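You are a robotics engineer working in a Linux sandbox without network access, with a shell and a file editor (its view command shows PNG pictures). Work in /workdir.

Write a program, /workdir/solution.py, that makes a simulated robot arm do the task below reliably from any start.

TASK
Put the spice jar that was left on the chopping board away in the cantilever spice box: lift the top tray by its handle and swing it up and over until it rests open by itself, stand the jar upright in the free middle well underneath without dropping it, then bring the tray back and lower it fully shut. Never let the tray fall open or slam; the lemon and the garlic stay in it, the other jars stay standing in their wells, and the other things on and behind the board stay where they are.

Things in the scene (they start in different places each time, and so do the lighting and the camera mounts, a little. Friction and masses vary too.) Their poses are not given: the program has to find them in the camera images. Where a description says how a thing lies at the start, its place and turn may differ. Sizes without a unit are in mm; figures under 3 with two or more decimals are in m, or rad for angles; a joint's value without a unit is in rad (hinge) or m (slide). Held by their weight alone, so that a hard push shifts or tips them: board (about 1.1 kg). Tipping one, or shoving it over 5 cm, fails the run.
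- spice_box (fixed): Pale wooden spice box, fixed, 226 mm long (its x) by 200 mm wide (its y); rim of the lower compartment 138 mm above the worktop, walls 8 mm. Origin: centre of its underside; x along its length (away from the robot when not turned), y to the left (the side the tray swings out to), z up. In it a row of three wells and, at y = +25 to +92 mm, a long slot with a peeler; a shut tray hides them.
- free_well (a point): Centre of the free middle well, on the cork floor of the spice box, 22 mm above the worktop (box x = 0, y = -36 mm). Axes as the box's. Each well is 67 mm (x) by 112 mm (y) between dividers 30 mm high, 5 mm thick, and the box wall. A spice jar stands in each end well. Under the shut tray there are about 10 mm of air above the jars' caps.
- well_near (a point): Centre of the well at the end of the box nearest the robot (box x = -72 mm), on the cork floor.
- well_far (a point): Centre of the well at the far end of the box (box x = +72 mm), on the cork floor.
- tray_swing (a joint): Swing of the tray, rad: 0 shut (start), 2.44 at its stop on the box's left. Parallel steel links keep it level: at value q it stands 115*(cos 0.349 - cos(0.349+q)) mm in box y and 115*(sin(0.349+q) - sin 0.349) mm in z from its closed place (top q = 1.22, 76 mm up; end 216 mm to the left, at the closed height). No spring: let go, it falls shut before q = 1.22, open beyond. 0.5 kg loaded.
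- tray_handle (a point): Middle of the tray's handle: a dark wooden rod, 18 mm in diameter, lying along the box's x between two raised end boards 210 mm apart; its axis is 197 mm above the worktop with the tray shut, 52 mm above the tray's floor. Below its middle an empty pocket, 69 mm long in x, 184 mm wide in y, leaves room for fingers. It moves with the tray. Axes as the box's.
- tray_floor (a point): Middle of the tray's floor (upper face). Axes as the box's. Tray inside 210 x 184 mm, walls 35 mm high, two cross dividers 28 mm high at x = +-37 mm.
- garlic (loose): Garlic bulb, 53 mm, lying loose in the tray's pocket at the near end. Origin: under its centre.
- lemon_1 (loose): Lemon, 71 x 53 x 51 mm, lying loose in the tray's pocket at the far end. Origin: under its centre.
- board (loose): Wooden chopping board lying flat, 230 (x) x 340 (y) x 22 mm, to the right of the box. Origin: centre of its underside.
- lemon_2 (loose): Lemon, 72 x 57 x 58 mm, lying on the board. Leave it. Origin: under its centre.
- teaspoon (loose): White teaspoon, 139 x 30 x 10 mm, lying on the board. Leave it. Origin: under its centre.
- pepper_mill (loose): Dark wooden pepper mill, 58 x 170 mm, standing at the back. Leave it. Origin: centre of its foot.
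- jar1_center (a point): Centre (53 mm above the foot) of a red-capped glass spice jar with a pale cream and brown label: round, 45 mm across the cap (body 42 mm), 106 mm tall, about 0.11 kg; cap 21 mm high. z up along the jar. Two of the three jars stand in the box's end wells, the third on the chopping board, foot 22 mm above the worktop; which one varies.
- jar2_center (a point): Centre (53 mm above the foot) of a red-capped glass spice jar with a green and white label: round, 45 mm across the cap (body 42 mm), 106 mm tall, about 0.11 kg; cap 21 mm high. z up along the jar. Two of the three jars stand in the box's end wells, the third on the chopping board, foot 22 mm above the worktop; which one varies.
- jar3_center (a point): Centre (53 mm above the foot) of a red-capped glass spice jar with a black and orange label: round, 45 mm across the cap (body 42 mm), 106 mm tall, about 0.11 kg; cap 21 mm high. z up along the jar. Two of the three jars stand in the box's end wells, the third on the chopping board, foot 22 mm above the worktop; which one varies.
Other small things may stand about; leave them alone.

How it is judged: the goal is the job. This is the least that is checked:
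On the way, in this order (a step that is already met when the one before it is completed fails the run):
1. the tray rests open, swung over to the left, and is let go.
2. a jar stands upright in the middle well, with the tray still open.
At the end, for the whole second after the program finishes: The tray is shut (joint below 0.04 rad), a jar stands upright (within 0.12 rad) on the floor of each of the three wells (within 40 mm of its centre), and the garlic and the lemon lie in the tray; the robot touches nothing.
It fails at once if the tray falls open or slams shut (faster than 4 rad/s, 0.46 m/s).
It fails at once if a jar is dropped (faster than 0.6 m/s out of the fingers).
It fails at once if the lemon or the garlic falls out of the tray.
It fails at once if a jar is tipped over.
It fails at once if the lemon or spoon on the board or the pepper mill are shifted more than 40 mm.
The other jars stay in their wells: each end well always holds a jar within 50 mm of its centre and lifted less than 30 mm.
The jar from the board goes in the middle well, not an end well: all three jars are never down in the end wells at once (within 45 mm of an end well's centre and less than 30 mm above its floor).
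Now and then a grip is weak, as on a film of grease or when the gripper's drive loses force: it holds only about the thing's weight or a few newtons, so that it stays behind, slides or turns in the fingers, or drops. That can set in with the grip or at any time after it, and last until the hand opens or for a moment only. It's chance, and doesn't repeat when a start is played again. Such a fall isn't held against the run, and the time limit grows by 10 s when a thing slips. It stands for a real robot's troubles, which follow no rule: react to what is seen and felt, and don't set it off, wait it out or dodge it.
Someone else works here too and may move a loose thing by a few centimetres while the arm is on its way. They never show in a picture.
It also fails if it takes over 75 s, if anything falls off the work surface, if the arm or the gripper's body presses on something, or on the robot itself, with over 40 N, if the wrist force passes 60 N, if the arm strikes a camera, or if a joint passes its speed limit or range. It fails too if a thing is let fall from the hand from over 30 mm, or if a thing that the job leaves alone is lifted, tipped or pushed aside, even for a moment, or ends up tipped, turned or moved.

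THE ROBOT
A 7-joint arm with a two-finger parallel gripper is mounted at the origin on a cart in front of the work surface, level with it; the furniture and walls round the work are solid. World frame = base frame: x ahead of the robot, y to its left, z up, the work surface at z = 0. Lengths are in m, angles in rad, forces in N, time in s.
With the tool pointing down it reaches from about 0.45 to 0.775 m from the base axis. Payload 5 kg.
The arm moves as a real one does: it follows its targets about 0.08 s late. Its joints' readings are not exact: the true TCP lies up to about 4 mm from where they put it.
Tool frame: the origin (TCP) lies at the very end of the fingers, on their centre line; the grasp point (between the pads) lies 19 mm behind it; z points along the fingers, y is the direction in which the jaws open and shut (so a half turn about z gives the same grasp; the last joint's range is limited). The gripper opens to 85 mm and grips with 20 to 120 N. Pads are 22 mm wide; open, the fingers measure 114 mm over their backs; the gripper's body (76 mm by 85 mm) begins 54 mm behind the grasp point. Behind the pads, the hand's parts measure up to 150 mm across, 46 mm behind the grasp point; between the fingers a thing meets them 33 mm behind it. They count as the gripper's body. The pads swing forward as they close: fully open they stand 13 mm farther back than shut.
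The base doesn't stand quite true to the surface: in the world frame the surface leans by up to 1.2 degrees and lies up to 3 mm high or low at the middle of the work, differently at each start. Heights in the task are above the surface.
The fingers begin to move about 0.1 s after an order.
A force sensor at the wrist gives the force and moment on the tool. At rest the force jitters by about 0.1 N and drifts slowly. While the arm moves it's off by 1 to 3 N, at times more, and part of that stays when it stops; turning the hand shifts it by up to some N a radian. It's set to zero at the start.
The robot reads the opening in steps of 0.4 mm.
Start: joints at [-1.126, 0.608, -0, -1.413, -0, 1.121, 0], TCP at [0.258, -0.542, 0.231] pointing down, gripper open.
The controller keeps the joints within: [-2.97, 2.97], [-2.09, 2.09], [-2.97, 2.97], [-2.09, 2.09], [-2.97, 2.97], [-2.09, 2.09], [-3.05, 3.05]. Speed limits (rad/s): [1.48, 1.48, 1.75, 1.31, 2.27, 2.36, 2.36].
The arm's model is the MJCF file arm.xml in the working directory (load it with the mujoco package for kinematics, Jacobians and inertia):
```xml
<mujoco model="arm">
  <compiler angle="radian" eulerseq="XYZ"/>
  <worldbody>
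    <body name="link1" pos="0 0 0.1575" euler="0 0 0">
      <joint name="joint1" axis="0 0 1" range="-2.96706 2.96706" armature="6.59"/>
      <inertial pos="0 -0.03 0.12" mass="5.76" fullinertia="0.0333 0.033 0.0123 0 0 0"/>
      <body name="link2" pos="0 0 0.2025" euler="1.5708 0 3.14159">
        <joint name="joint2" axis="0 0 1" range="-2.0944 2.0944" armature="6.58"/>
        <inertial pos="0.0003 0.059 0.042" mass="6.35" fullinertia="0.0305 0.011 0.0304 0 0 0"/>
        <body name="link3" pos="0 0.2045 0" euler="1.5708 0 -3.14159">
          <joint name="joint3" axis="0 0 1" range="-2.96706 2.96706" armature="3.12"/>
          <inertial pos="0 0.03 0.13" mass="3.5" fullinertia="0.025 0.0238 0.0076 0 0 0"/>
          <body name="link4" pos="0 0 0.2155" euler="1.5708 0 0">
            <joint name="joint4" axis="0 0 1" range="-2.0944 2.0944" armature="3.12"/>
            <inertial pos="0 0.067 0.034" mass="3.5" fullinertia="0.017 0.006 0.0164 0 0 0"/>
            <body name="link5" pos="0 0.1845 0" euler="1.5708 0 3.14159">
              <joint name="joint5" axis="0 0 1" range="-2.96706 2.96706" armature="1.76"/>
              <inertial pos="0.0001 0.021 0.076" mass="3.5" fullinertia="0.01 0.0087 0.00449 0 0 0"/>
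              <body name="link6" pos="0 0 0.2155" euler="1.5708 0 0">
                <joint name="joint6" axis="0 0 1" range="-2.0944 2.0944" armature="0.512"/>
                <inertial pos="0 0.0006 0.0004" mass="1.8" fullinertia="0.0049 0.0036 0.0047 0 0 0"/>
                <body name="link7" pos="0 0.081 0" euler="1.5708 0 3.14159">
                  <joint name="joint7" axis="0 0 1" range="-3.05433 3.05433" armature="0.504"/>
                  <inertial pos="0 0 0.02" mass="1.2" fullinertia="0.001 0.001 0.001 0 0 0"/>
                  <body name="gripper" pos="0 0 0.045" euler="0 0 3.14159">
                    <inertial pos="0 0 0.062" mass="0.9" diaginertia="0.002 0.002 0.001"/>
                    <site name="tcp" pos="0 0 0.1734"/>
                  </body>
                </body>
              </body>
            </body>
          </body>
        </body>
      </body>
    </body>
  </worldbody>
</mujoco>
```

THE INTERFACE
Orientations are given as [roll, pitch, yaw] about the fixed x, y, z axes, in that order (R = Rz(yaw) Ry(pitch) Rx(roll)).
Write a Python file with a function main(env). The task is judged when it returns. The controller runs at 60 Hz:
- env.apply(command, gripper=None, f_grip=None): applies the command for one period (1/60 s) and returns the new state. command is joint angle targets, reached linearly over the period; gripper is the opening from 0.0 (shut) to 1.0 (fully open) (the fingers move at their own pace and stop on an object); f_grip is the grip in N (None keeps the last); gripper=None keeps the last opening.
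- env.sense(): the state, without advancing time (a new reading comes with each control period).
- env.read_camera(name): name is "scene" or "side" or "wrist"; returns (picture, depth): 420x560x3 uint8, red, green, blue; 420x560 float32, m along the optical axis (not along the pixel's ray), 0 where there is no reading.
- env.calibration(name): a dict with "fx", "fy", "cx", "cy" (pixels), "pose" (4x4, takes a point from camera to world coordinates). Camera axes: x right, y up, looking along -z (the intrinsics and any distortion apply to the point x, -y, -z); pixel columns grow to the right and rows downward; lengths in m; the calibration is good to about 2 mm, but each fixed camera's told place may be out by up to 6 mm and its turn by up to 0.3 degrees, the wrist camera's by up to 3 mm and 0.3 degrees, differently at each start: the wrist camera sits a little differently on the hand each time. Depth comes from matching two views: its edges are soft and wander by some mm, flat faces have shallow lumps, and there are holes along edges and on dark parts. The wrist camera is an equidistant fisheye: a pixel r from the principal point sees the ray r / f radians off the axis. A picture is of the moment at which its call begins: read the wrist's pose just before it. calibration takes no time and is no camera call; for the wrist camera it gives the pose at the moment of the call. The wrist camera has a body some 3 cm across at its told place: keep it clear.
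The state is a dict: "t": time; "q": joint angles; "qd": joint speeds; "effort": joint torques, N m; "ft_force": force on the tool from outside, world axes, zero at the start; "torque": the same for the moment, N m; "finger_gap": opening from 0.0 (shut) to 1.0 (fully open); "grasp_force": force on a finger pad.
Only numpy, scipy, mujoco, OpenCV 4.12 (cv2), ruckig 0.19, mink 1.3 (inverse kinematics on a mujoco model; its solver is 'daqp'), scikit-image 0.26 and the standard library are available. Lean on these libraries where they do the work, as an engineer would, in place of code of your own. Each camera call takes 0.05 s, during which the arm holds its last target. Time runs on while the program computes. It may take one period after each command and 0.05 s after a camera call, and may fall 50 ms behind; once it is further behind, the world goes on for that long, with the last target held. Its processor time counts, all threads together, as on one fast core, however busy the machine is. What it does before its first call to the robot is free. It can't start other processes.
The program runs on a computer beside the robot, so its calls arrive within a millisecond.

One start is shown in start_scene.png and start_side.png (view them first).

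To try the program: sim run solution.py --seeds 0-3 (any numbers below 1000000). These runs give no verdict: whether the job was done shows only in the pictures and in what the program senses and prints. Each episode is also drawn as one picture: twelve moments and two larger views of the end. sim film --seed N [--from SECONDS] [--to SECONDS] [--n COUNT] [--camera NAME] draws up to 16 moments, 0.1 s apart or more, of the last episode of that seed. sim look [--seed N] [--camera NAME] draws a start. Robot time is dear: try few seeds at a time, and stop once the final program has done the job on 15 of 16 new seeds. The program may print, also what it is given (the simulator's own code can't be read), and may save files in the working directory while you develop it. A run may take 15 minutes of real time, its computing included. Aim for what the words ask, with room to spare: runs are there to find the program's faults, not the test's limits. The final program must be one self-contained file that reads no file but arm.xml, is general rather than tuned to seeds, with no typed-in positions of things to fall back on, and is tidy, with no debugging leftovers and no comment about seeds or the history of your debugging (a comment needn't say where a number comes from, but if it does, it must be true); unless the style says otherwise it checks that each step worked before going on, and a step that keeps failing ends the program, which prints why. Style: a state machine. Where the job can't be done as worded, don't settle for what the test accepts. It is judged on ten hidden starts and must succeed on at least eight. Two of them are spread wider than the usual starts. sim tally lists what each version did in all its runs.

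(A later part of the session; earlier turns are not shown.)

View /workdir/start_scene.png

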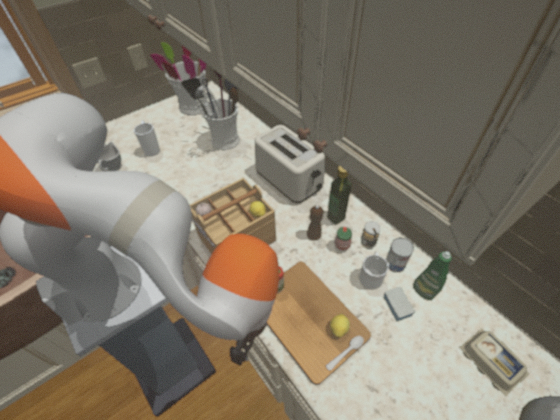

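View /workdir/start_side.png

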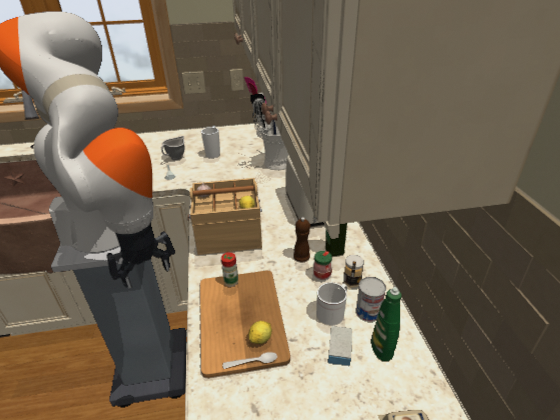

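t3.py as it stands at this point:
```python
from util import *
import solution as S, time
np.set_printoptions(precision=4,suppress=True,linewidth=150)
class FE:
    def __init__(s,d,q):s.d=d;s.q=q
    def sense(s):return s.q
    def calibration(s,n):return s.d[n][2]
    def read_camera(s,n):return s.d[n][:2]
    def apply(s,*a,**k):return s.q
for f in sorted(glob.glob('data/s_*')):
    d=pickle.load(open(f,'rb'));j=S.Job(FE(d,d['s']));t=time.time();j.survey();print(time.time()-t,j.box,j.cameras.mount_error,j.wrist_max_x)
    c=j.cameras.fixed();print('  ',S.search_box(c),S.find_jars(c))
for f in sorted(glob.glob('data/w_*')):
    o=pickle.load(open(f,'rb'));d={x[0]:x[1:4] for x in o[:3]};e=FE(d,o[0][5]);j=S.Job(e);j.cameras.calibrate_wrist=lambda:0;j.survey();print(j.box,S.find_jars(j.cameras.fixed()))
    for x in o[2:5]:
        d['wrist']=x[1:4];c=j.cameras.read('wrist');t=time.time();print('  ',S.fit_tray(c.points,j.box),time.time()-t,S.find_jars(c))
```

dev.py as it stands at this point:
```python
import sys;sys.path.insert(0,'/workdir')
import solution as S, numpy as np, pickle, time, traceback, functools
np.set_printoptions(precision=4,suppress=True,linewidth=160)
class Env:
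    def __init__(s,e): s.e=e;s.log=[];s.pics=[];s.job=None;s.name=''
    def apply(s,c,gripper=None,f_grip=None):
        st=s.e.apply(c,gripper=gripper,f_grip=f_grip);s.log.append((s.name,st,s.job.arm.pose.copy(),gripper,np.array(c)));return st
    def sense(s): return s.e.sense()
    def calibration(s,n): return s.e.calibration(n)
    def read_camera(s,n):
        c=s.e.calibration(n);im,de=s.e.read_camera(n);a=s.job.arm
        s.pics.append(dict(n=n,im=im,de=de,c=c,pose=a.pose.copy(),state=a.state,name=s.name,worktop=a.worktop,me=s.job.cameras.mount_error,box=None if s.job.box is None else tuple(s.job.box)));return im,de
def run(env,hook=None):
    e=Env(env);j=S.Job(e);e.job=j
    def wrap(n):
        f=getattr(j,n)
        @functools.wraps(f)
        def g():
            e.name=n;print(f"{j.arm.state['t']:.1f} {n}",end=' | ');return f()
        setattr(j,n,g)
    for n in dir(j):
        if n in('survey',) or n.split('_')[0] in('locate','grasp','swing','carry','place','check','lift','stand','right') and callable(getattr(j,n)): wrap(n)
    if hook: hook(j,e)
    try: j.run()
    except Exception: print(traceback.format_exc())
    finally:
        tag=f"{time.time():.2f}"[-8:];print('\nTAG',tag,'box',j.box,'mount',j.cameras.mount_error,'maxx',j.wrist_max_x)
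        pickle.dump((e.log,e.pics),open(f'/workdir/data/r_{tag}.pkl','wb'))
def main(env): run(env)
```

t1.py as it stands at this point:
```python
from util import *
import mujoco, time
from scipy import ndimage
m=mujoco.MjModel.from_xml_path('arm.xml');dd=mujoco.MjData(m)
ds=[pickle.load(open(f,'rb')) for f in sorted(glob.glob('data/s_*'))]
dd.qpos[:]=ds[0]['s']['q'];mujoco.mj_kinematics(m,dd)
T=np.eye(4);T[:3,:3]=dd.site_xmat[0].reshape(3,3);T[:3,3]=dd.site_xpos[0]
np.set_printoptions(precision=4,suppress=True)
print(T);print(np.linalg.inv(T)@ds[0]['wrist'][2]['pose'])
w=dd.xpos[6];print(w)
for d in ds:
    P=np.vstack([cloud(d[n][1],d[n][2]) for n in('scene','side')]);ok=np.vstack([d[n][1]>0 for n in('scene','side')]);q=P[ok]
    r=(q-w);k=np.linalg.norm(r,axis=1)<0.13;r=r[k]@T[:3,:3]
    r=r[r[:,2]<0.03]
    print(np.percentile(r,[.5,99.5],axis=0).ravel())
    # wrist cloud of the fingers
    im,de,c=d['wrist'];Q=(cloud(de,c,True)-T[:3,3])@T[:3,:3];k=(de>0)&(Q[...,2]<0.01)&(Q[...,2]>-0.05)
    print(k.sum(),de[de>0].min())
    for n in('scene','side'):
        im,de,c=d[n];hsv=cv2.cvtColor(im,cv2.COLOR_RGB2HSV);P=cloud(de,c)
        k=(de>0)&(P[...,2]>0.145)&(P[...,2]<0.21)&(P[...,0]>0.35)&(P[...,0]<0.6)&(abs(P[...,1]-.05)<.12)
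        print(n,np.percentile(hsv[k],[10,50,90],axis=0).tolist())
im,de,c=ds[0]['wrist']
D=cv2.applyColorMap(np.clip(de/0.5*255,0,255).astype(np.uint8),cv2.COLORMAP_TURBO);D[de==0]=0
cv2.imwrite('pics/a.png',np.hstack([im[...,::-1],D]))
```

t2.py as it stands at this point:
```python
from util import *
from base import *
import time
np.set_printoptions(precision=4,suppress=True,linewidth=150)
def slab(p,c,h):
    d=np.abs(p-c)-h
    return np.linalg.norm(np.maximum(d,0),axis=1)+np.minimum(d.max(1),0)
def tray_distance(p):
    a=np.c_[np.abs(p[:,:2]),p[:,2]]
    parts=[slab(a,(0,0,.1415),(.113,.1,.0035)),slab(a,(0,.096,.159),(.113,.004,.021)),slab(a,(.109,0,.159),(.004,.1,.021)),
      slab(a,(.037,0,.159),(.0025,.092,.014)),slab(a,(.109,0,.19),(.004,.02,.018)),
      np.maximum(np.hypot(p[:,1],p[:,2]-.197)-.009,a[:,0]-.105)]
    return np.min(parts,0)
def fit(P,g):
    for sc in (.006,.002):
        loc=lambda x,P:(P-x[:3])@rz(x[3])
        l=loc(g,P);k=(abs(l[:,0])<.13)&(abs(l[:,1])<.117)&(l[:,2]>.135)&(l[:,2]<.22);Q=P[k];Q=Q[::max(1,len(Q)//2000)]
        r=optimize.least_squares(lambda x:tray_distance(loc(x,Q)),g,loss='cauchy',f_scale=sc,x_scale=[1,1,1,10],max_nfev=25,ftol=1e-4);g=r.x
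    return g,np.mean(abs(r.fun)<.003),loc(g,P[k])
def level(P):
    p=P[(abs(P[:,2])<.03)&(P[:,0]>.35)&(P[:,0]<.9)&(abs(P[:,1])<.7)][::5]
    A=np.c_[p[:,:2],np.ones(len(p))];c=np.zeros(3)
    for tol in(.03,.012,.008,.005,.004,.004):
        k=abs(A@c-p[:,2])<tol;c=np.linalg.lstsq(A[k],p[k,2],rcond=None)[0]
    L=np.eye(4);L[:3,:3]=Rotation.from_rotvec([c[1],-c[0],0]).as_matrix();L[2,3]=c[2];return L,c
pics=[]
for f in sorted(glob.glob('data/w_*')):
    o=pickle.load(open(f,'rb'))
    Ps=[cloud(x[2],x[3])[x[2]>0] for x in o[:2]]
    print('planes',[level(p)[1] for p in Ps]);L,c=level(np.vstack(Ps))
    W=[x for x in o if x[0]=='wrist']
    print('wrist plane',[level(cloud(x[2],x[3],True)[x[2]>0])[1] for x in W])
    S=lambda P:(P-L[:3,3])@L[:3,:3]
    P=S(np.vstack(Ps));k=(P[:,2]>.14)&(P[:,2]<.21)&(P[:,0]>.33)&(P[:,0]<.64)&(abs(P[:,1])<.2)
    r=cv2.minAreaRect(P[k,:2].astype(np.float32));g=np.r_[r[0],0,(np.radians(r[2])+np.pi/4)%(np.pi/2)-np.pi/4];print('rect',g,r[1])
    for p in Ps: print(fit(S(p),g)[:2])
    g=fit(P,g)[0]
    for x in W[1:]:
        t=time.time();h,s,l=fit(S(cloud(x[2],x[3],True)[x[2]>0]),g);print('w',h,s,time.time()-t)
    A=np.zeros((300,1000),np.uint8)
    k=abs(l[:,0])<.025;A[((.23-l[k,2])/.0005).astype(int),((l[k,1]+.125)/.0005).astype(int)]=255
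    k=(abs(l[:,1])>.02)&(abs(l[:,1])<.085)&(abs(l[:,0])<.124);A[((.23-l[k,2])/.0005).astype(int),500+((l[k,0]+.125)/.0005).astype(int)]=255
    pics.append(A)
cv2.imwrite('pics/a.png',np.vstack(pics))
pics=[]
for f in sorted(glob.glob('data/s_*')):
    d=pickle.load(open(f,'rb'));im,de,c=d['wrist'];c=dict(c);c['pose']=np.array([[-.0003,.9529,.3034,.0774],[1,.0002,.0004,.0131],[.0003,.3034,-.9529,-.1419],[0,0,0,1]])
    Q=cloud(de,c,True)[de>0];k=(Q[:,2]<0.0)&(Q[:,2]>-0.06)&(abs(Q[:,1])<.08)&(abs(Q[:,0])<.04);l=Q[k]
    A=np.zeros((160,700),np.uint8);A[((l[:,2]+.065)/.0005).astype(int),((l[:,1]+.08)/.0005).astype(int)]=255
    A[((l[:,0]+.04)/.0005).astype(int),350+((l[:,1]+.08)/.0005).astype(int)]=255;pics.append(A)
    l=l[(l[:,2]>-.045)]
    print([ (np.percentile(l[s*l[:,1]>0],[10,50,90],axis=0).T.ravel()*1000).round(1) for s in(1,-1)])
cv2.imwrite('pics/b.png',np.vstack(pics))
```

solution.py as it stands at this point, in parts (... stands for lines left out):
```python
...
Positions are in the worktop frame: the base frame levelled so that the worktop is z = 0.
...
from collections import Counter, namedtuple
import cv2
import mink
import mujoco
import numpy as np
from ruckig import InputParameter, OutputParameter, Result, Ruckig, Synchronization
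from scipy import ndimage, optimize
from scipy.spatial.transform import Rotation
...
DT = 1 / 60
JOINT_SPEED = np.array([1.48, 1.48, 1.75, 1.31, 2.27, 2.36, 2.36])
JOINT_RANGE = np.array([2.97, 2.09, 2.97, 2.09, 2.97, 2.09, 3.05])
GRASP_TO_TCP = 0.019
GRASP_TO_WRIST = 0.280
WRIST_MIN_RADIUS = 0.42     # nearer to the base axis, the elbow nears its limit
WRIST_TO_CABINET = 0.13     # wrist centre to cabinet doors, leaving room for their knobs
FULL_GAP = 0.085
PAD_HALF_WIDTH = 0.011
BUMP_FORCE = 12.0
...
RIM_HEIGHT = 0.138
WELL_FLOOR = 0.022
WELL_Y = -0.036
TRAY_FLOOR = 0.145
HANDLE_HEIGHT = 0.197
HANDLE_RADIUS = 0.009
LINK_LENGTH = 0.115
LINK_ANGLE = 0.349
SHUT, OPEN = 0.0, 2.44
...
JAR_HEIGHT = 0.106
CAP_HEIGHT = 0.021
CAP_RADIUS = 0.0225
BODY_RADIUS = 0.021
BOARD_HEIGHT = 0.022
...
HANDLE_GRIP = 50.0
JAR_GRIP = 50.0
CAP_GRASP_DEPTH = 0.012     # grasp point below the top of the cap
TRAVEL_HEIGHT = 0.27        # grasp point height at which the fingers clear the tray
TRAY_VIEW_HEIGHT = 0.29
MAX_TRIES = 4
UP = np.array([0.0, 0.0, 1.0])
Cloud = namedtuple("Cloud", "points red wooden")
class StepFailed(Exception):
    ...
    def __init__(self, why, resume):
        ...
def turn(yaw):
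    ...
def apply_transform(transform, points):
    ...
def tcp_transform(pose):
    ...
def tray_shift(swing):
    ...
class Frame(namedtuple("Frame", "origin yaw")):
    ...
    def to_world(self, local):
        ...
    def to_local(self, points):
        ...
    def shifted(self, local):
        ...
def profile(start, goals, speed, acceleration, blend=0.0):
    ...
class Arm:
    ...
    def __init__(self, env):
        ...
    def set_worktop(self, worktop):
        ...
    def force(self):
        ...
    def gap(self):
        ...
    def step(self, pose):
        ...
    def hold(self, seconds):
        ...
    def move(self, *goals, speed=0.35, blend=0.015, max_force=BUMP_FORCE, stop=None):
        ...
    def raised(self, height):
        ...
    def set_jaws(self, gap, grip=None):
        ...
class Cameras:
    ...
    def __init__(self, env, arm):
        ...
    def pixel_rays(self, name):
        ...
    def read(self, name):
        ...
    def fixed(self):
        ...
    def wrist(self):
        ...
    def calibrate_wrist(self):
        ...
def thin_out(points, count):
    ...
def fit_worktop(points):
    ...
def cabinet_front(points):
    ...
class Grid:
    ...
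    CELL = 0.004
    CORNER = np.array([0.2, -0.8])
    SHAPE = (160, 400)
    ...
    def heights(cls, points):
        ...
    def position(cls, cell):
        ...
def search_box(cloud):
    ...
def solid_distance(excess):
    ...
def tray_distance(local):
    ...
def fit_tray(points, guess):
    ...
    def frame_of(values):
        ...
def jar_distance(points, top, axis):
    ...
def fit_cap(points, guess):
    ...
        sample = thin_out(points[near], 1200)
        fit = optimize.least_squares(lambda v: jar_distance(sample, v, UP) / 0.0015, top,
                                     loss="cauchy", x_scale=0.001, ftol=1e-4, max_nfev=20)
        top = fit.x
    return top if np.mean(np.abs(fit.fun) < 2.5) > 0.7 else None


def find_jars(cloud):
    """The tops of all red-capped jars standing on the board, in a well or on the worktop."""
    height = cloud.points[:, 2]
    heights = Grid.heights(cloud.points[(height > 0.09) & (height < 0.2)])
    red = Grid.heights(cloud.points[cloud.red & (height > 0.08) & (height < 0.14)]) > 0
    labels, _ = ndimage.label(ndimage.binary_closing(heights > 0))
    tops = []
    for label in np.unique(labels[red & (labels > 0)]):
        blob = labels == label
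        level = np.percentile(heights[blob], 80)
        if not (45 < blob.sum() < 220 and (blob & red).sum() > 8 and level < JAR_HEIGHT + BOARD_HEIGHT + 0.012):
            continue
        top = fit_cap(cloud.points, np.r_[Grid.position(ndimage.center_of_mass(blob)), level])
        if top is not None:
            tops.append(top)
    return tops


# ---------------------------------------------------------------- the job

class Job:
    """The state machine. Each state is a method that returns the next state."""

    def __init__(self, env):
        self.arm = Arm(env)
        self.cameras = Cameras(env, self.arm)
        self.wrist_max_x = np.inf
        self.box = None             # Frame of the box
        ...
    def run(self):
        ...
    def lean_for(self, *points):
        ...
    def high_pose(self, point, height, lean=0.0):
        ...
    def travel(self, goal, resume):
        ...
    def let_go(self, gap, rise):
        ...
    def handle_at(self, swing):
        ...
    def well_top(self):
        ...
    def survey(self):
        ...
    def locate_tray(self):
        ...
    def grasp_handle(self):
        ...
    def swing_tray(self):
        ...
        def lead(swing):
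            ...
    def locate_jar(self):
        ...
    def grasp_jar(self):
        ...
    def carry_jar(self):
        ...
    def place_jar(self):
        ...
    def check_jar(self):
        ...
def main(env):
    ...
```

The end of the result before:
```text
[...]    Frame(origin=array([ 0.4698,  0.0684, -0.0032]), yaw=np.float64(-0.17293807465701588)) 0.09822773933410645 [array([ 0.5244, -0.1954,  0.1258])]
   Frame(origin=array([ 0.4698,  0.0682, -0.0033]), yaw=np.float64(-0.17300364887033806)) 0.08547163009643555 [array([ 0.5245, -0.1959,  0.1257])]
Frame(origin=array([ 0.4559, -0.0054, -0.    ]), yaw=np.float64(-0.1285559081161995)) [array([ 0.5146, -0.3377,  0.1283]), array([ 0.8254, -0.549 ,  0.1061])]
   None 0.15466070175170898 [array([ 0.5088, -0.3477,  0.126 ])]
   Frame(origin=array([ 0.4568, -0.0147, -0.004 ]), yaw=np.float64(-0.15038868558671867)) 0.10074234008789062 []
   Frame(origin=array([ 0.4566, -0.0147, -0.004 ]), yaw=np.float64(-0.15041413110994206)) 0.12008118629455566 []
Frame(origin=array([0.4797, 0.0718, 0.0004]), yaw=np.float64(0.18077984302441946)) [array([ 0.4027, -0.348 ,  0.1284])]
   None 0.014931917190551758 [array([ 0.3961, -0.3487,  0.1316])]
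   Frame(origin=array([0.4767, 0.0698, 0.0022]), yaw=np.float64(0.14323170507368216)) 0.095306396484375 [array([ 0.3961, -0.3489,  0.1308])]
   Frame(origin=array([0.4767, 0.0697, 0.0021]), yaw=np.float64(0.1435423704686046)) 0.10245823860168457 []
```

```bash
cd /workdir; python - <<'E'
s=open('solution.py').read()
a=s.index('def find_jars');b=s.index('# ---------------------------------------------------------------- the job')
s=s[:a]+'''def find_jars(cloud):
    """The tops of all red-capped jars standing on the board, in a well or on the worktop."""
    height = cloud.points[:, 2]
    red = Grid.heights(cloud.points[cloud.red & (height > 0.085) & (height < 0.14)]) > 0
    labels, count = ndimage.label(ndimage.binary_dilation(red, iterations=2))
    points = cloud.points[(height > 0.07) & (height < 0.16)]
    tops = []
    for label in range(1, count + 1):
        blob = red & (labels == label)
        if blob.sum() < 8:
            continue
        near = points[np.linalg.norm(points[:, :2] - Grid.position(ndimage.center_of_mass(blob)), axis=1) < 0.028]
        level = np.percentile(near[:, 2], 85)
        top = fit_cap(points, np.r_[near[np.abs(near[:, 2] - level) < 0.004, :2].mean(axis=0), level])
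        if top is None or not JAR_HEIGHT - 0.01 < top[2] < BOARD_HEIGHT + JAR_HEIGHT + 0.012:
            continue
        face = points[(np.linalg.norm(points - top, axis=1) < CAP_RADIUS) & (np.abs(points[:, 2] - top[2]) < 0.005)]
        if np.count_nonzero(Grid.heights(face)) > 35 and all(np.linalg.norm(top - other) > 0.03 for other in tops):
            tops.append(top)
    return tops


'''+s[b:]
open('solution.py','w').write(s)
E
OMP_NUM_THREADS=1 python t3.py | cut -c1-260; sim run dev.py --seeds 0-1
```

```text
0.4097161293029785 Frame(origin=array([0.4794, 0.0731, 0.0005]), yaw=np.float64(0.16647754109897225)) [-0.0011 -0.0021  0.    ] 0.48318606862845614
   Frame(origin=array([0.478, 0.066, 0.   ]), yaw=np.float64(0.1500000000000008)) [array([ 0.4021, -0.3496,  0.1284]), array([ 0.8336, -0.5623,  0.1079])]
0.3834712505340576 Frame(origin=array([0.4667, 0.0732, 0.0015]), yaw=np.float64(-0.15734965559229827)) [-0.0012  0.001   0.    ] 0.4768191895472489
   Frame(origin=array([0.47, 0.07, 0.  ]), yaw=np.float64(-0.1999999999999995)) []
0.3770604133605957 Frame(origin=array([ 0.4742, -0.0734,  0.0006]), yaw=np.float64(0.0369884494488282)) [0.0002 0.0001 0.    ] 0.4809763480342386
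   Frame(origin=array([ 0.474, -0.078,  0.   ]), yaw=np.float64(6.661338147750939e-16)) [array([ 0.4953, -0.3487,  0.128 ]), array([ 0.8335, -0.5617,  0.1078])]
0.3684518337249756 Frame(origin=array([ 0.4567, -0.0057, -0.0007]), yaw=np.float64(-0.1394893670574339)) [-0.0023  0.0003  0.    ] 0.4774532067318752
   Frame(origin=array([ 0.458, -0.01 ,  0.   ]), yaw=np.float64(-0.14999999999999947)) [array([ 0.5146, -0.3379,  0.1282])]
0.4396209716796875 Frame(origin=array([ 0.474 ,  0.0585, -0.0028]), yaw=np.float64(-0.03139290786500573)) [0.002  0.0007 0.    ] 0.481421713676497
   Frame(origin=array([0.474, 0.058, 0.   ]), yaw=np.float64(-0.09999999999999942)) [array([ 0.3856, -0.2382,  0.13  ]), array([ 0.8302, -0.5632,  0.1088])]
0.4727816581726074 Frame(origin=array([ 0.4623,  0.0925, -0.0006]), yaw=np.float64(-0.12656670397645098)) [0.0005 0.     0.    ] 0.4737940898070848
   Frame(origin=array([0.462, 0.086, 0.   ]), yaw=np.float64(-0.14999999999999947)) [array([ 0.5016, -0.3511,  0.1272])]
Frame(origin=array([0.4676, 0.0731, 0.0028]), yaw=np.float64(-0.161549706698014)) [array([ 0.5218, -0.1894,  0.1291])]
   None 0.013196468353271484 [array([ 0.5253, -0.1965,  0.127 ])]
   Frame(origin=array([ 0.4698,  0.0684, -0.0032]), yaw=np.float64(-0.17293807465701588)) 0.09814453125 [array([ 0.5244, -0.1954,  0.1258])]
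   Frame(origin=array([ 0.4698,  0.0682, -0.0033]), yaw=np.float64(-0.17300364887033806)) 0.0979316234588623 [array([ 0.5245, -0.1959,  0.1257])]
Frame(origin=array([ 0.4559, -0.0054, -0.    ]), yaw=np.float64(-0.1285559081161995)) [array([ 0.5145, -0.3377,  0.1283])]
   None 0.15424799919128418 [array([ 0.5088, -0.3477,  0.126 ])]
   Frame(origin=array([ 0.4568, -0.0147, -0.004 ]), yaw=np.float64(-0.15038868558671867)) 0.10201907157897949 []
   Frame(origin=array([ 0.4566, -0.0147, -0.004 ]), yaw=np.float64(-0.15041413110994206)) 0.11102128028869629 []
Frame(origin=array([0.4797, 0.0718, 0.0004]), yaw=np.float64(0.18077984302441946)) [array([ 0.4027, -0.348 ,  0.1284]), array([ 0.8332, -0.5611,  0.1083])]
   None 0.01231074333190918 [array([ 0.3961, -0.3487,  0.1316])]
   Frame(origin=array([0.4767, 0.0698, 0.0022]), yaw=np.float64(0.14323170507368216)) 0.0899045467376709 [array([ 0.3961, -0.3489,  0.1308])]
   Frame(origin=array([0.4767, 0.0697, 0.0021]), yaw=np.float64(0.1435423704686046)) 0.09064149856567383 []
seed 0: ran (31.05 s, 0.2 s of it while the program computed)
  peaks (forces smoothed over 0.04 s; joint_speed as a share of its limit): {'wrist_N': 39.36, 'joint_speed': 0.6}
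  printed:
    0.0 survey | 0.0 locate_tray | 2.8 grasp_handle | 4.3 swing_tray | 9.0 locate_tray | 10.0 locate_jar | 12.3 grasp_jar | 14.9 carry_jar | 17.5 place_jar | 20.3 check_jar | [array([-0.0717, -0.0247,  0.1279]), array([ 0.    , -0.0315,  0.1283]), array([ 0.0772, -0.0496,  0.1288])]
    20.5 locate_tray | 22.5 grasp_handle | 24.1 swing_tray | 28.6 locate_tray | 29.6 s: done: the jar stands in the middle well and the tray is shut.
    
    TAG 18753.32 box Frame(origin=array([ 0.471 ,  0.0701, -0.0033]), yaw=np.float64(-0.17327307474997383)) mount [-0.0012  0.0011  0.    ] maxx 0.47643520067337164
seed 1: ran (31.52 s, 0.31 s of it while the program computed)
  peaks (forces smoothed over 0.04 s; joint_speed as a share of its limit): {'wrist_N': 32.87, 'joint_speed': 0.59}
  printed:
    0.0 survey | 0.0 locate_tray | 2.8 grasp_handle | 4.4 swing_tray | 9.1 locate_tray | 9.9 locate_jar | 12.6 grasp_jar | 15.2 carry_jar | 18.2 place_jar | 21.0 check_jar | [array([-0.0716, -0.0495,  0.1289]), array([-0.0002, -0.0317,  0.1288]), array([ 0.0723, -0.0266,  0.1284])]
    21.2 locate_tray | 23.2 grasp_handle | 24.7 swing_tray | 29.3 locate_tray | 30.2 s: done: the jar stands in the middle well and the tray is shut.
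    
    TAG 18755.34 box Frame(origin=array([0.4777, 0.0677, 0.0022]), yaw=np.float64(0.1431319065176659)) mount [-0.0011 -0.0021  0.    ] maxx 0.4837135953933285
seed 0 drawn, picture: /workdir/pics/film_11_0.png
seed 1 drawn, picture: /workdir/pics/film_11_1.png
2 run
```

View /workdir/pics/film_11_0.png

```bash
cd /workdir; cat > plot.py <<'E'
import sys,pickle,numpy as np,cv2
def plot(tag,t0=0,t1=1e9):
    log,pics=pickle.load(open(f'data/r_{tag}.pkl','rb'))
    log=[l for l in log if t0<=l[1]['t']<=t1]
    t=np.array([l[1]['t'] for l in log]);W=1700
    ch=[(np.array([l[1]['ft_force'] for l in log]),'F'),(np.array([[l[1]['finger_gap']*85,l[1]['grasp_force']] for l in log]),'gap,grip'),(np.array([l[2][:3] for l in log]),'pos')]
    out=[]
    for y,n in ch:
        A=np.full((230,W,3),255,np.uint8);lo,hi=y.min(),y.max();X=((t-t[0])/(t[-1]-t[0])*(W-1)).astype(int)
        for s in range(int(t[0])+1,int(t[-1])+1):
            x=int((s-t[0])/(t[-1]-t[0])*W);cv2.line(A,(x,0),(x,230),(230,230,230));cv2.putText(A,str(s),(x,226),0,.35,(0,0,0))
        z=int(215-(0-lo)/(hi-lo)*200);cv2.line(A,(0,z),(W,z),(180,180,180))
        for k in range(y.shape[1]): cv2.polylines(A,[np.c_[X,215-(y[:,k]-lo)/(hi-lo)*200].astype(np.int32)],False,[(0,0,255),(0,160,0),(255,0,0)][k])
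        cv2.putText(A,f'{n} {lo:.2f}..{hi:.2f}',(5,12),0,.45,(0,0,0))
        if n=='pos':
            for i in range(1,len(log)):
                if log[i][0]!=log[i-1][0]: cv2.putText(A,'|'+log[i][0],(X[i],30+12*(i%3)),0,.4,(0,0,0))
        out.append(A)
    return np.vstack(out)
if __name__=='__main__':
    cv2.imwrite('pics/a.png',np.vstack([plot(*[x if i==0 else float(x) for i,x in enumerate(a.split(':'))]) for a in sys.argv[1:]]))
E
cat > wp.py <<'E'
import sys,pickle,numpy as np,cv2
ims=[]
for a in sys.argv[1:]:
    a=a.split(':');log,pics=pickle.load(open(f'data/r_{a[0]}.pkl','rb'))
    t0,t1=(float(a[1]),float(a[2])) if len(a)>1 else (1,1e9)
    for p in pics:
        if p['n']=='wrist' and t0<=p['state']['t']<=t1:
            im=p['im'][...,::-1].copy();cv2.putText(im,f"{p['state']['t']:.1f} {p['name']}",(5,410),0,.7,(0,255,255),2);ims.append(cv2.resize(im,(448,336),interpolation=cv2.INTER_AREA))
while len(ims)%4: ims.append(ims[0]*0)
cv2.imwrite('pics/b.png',np.vstack([np.hstack(ims[i:i+4]) for i in range(0,len(ims),4)]))
E
python plot.py 18753.32 18755.34; python wp.py 18753.32
```

View /workdir/pics/a.png

View /workdir/pics/b.png

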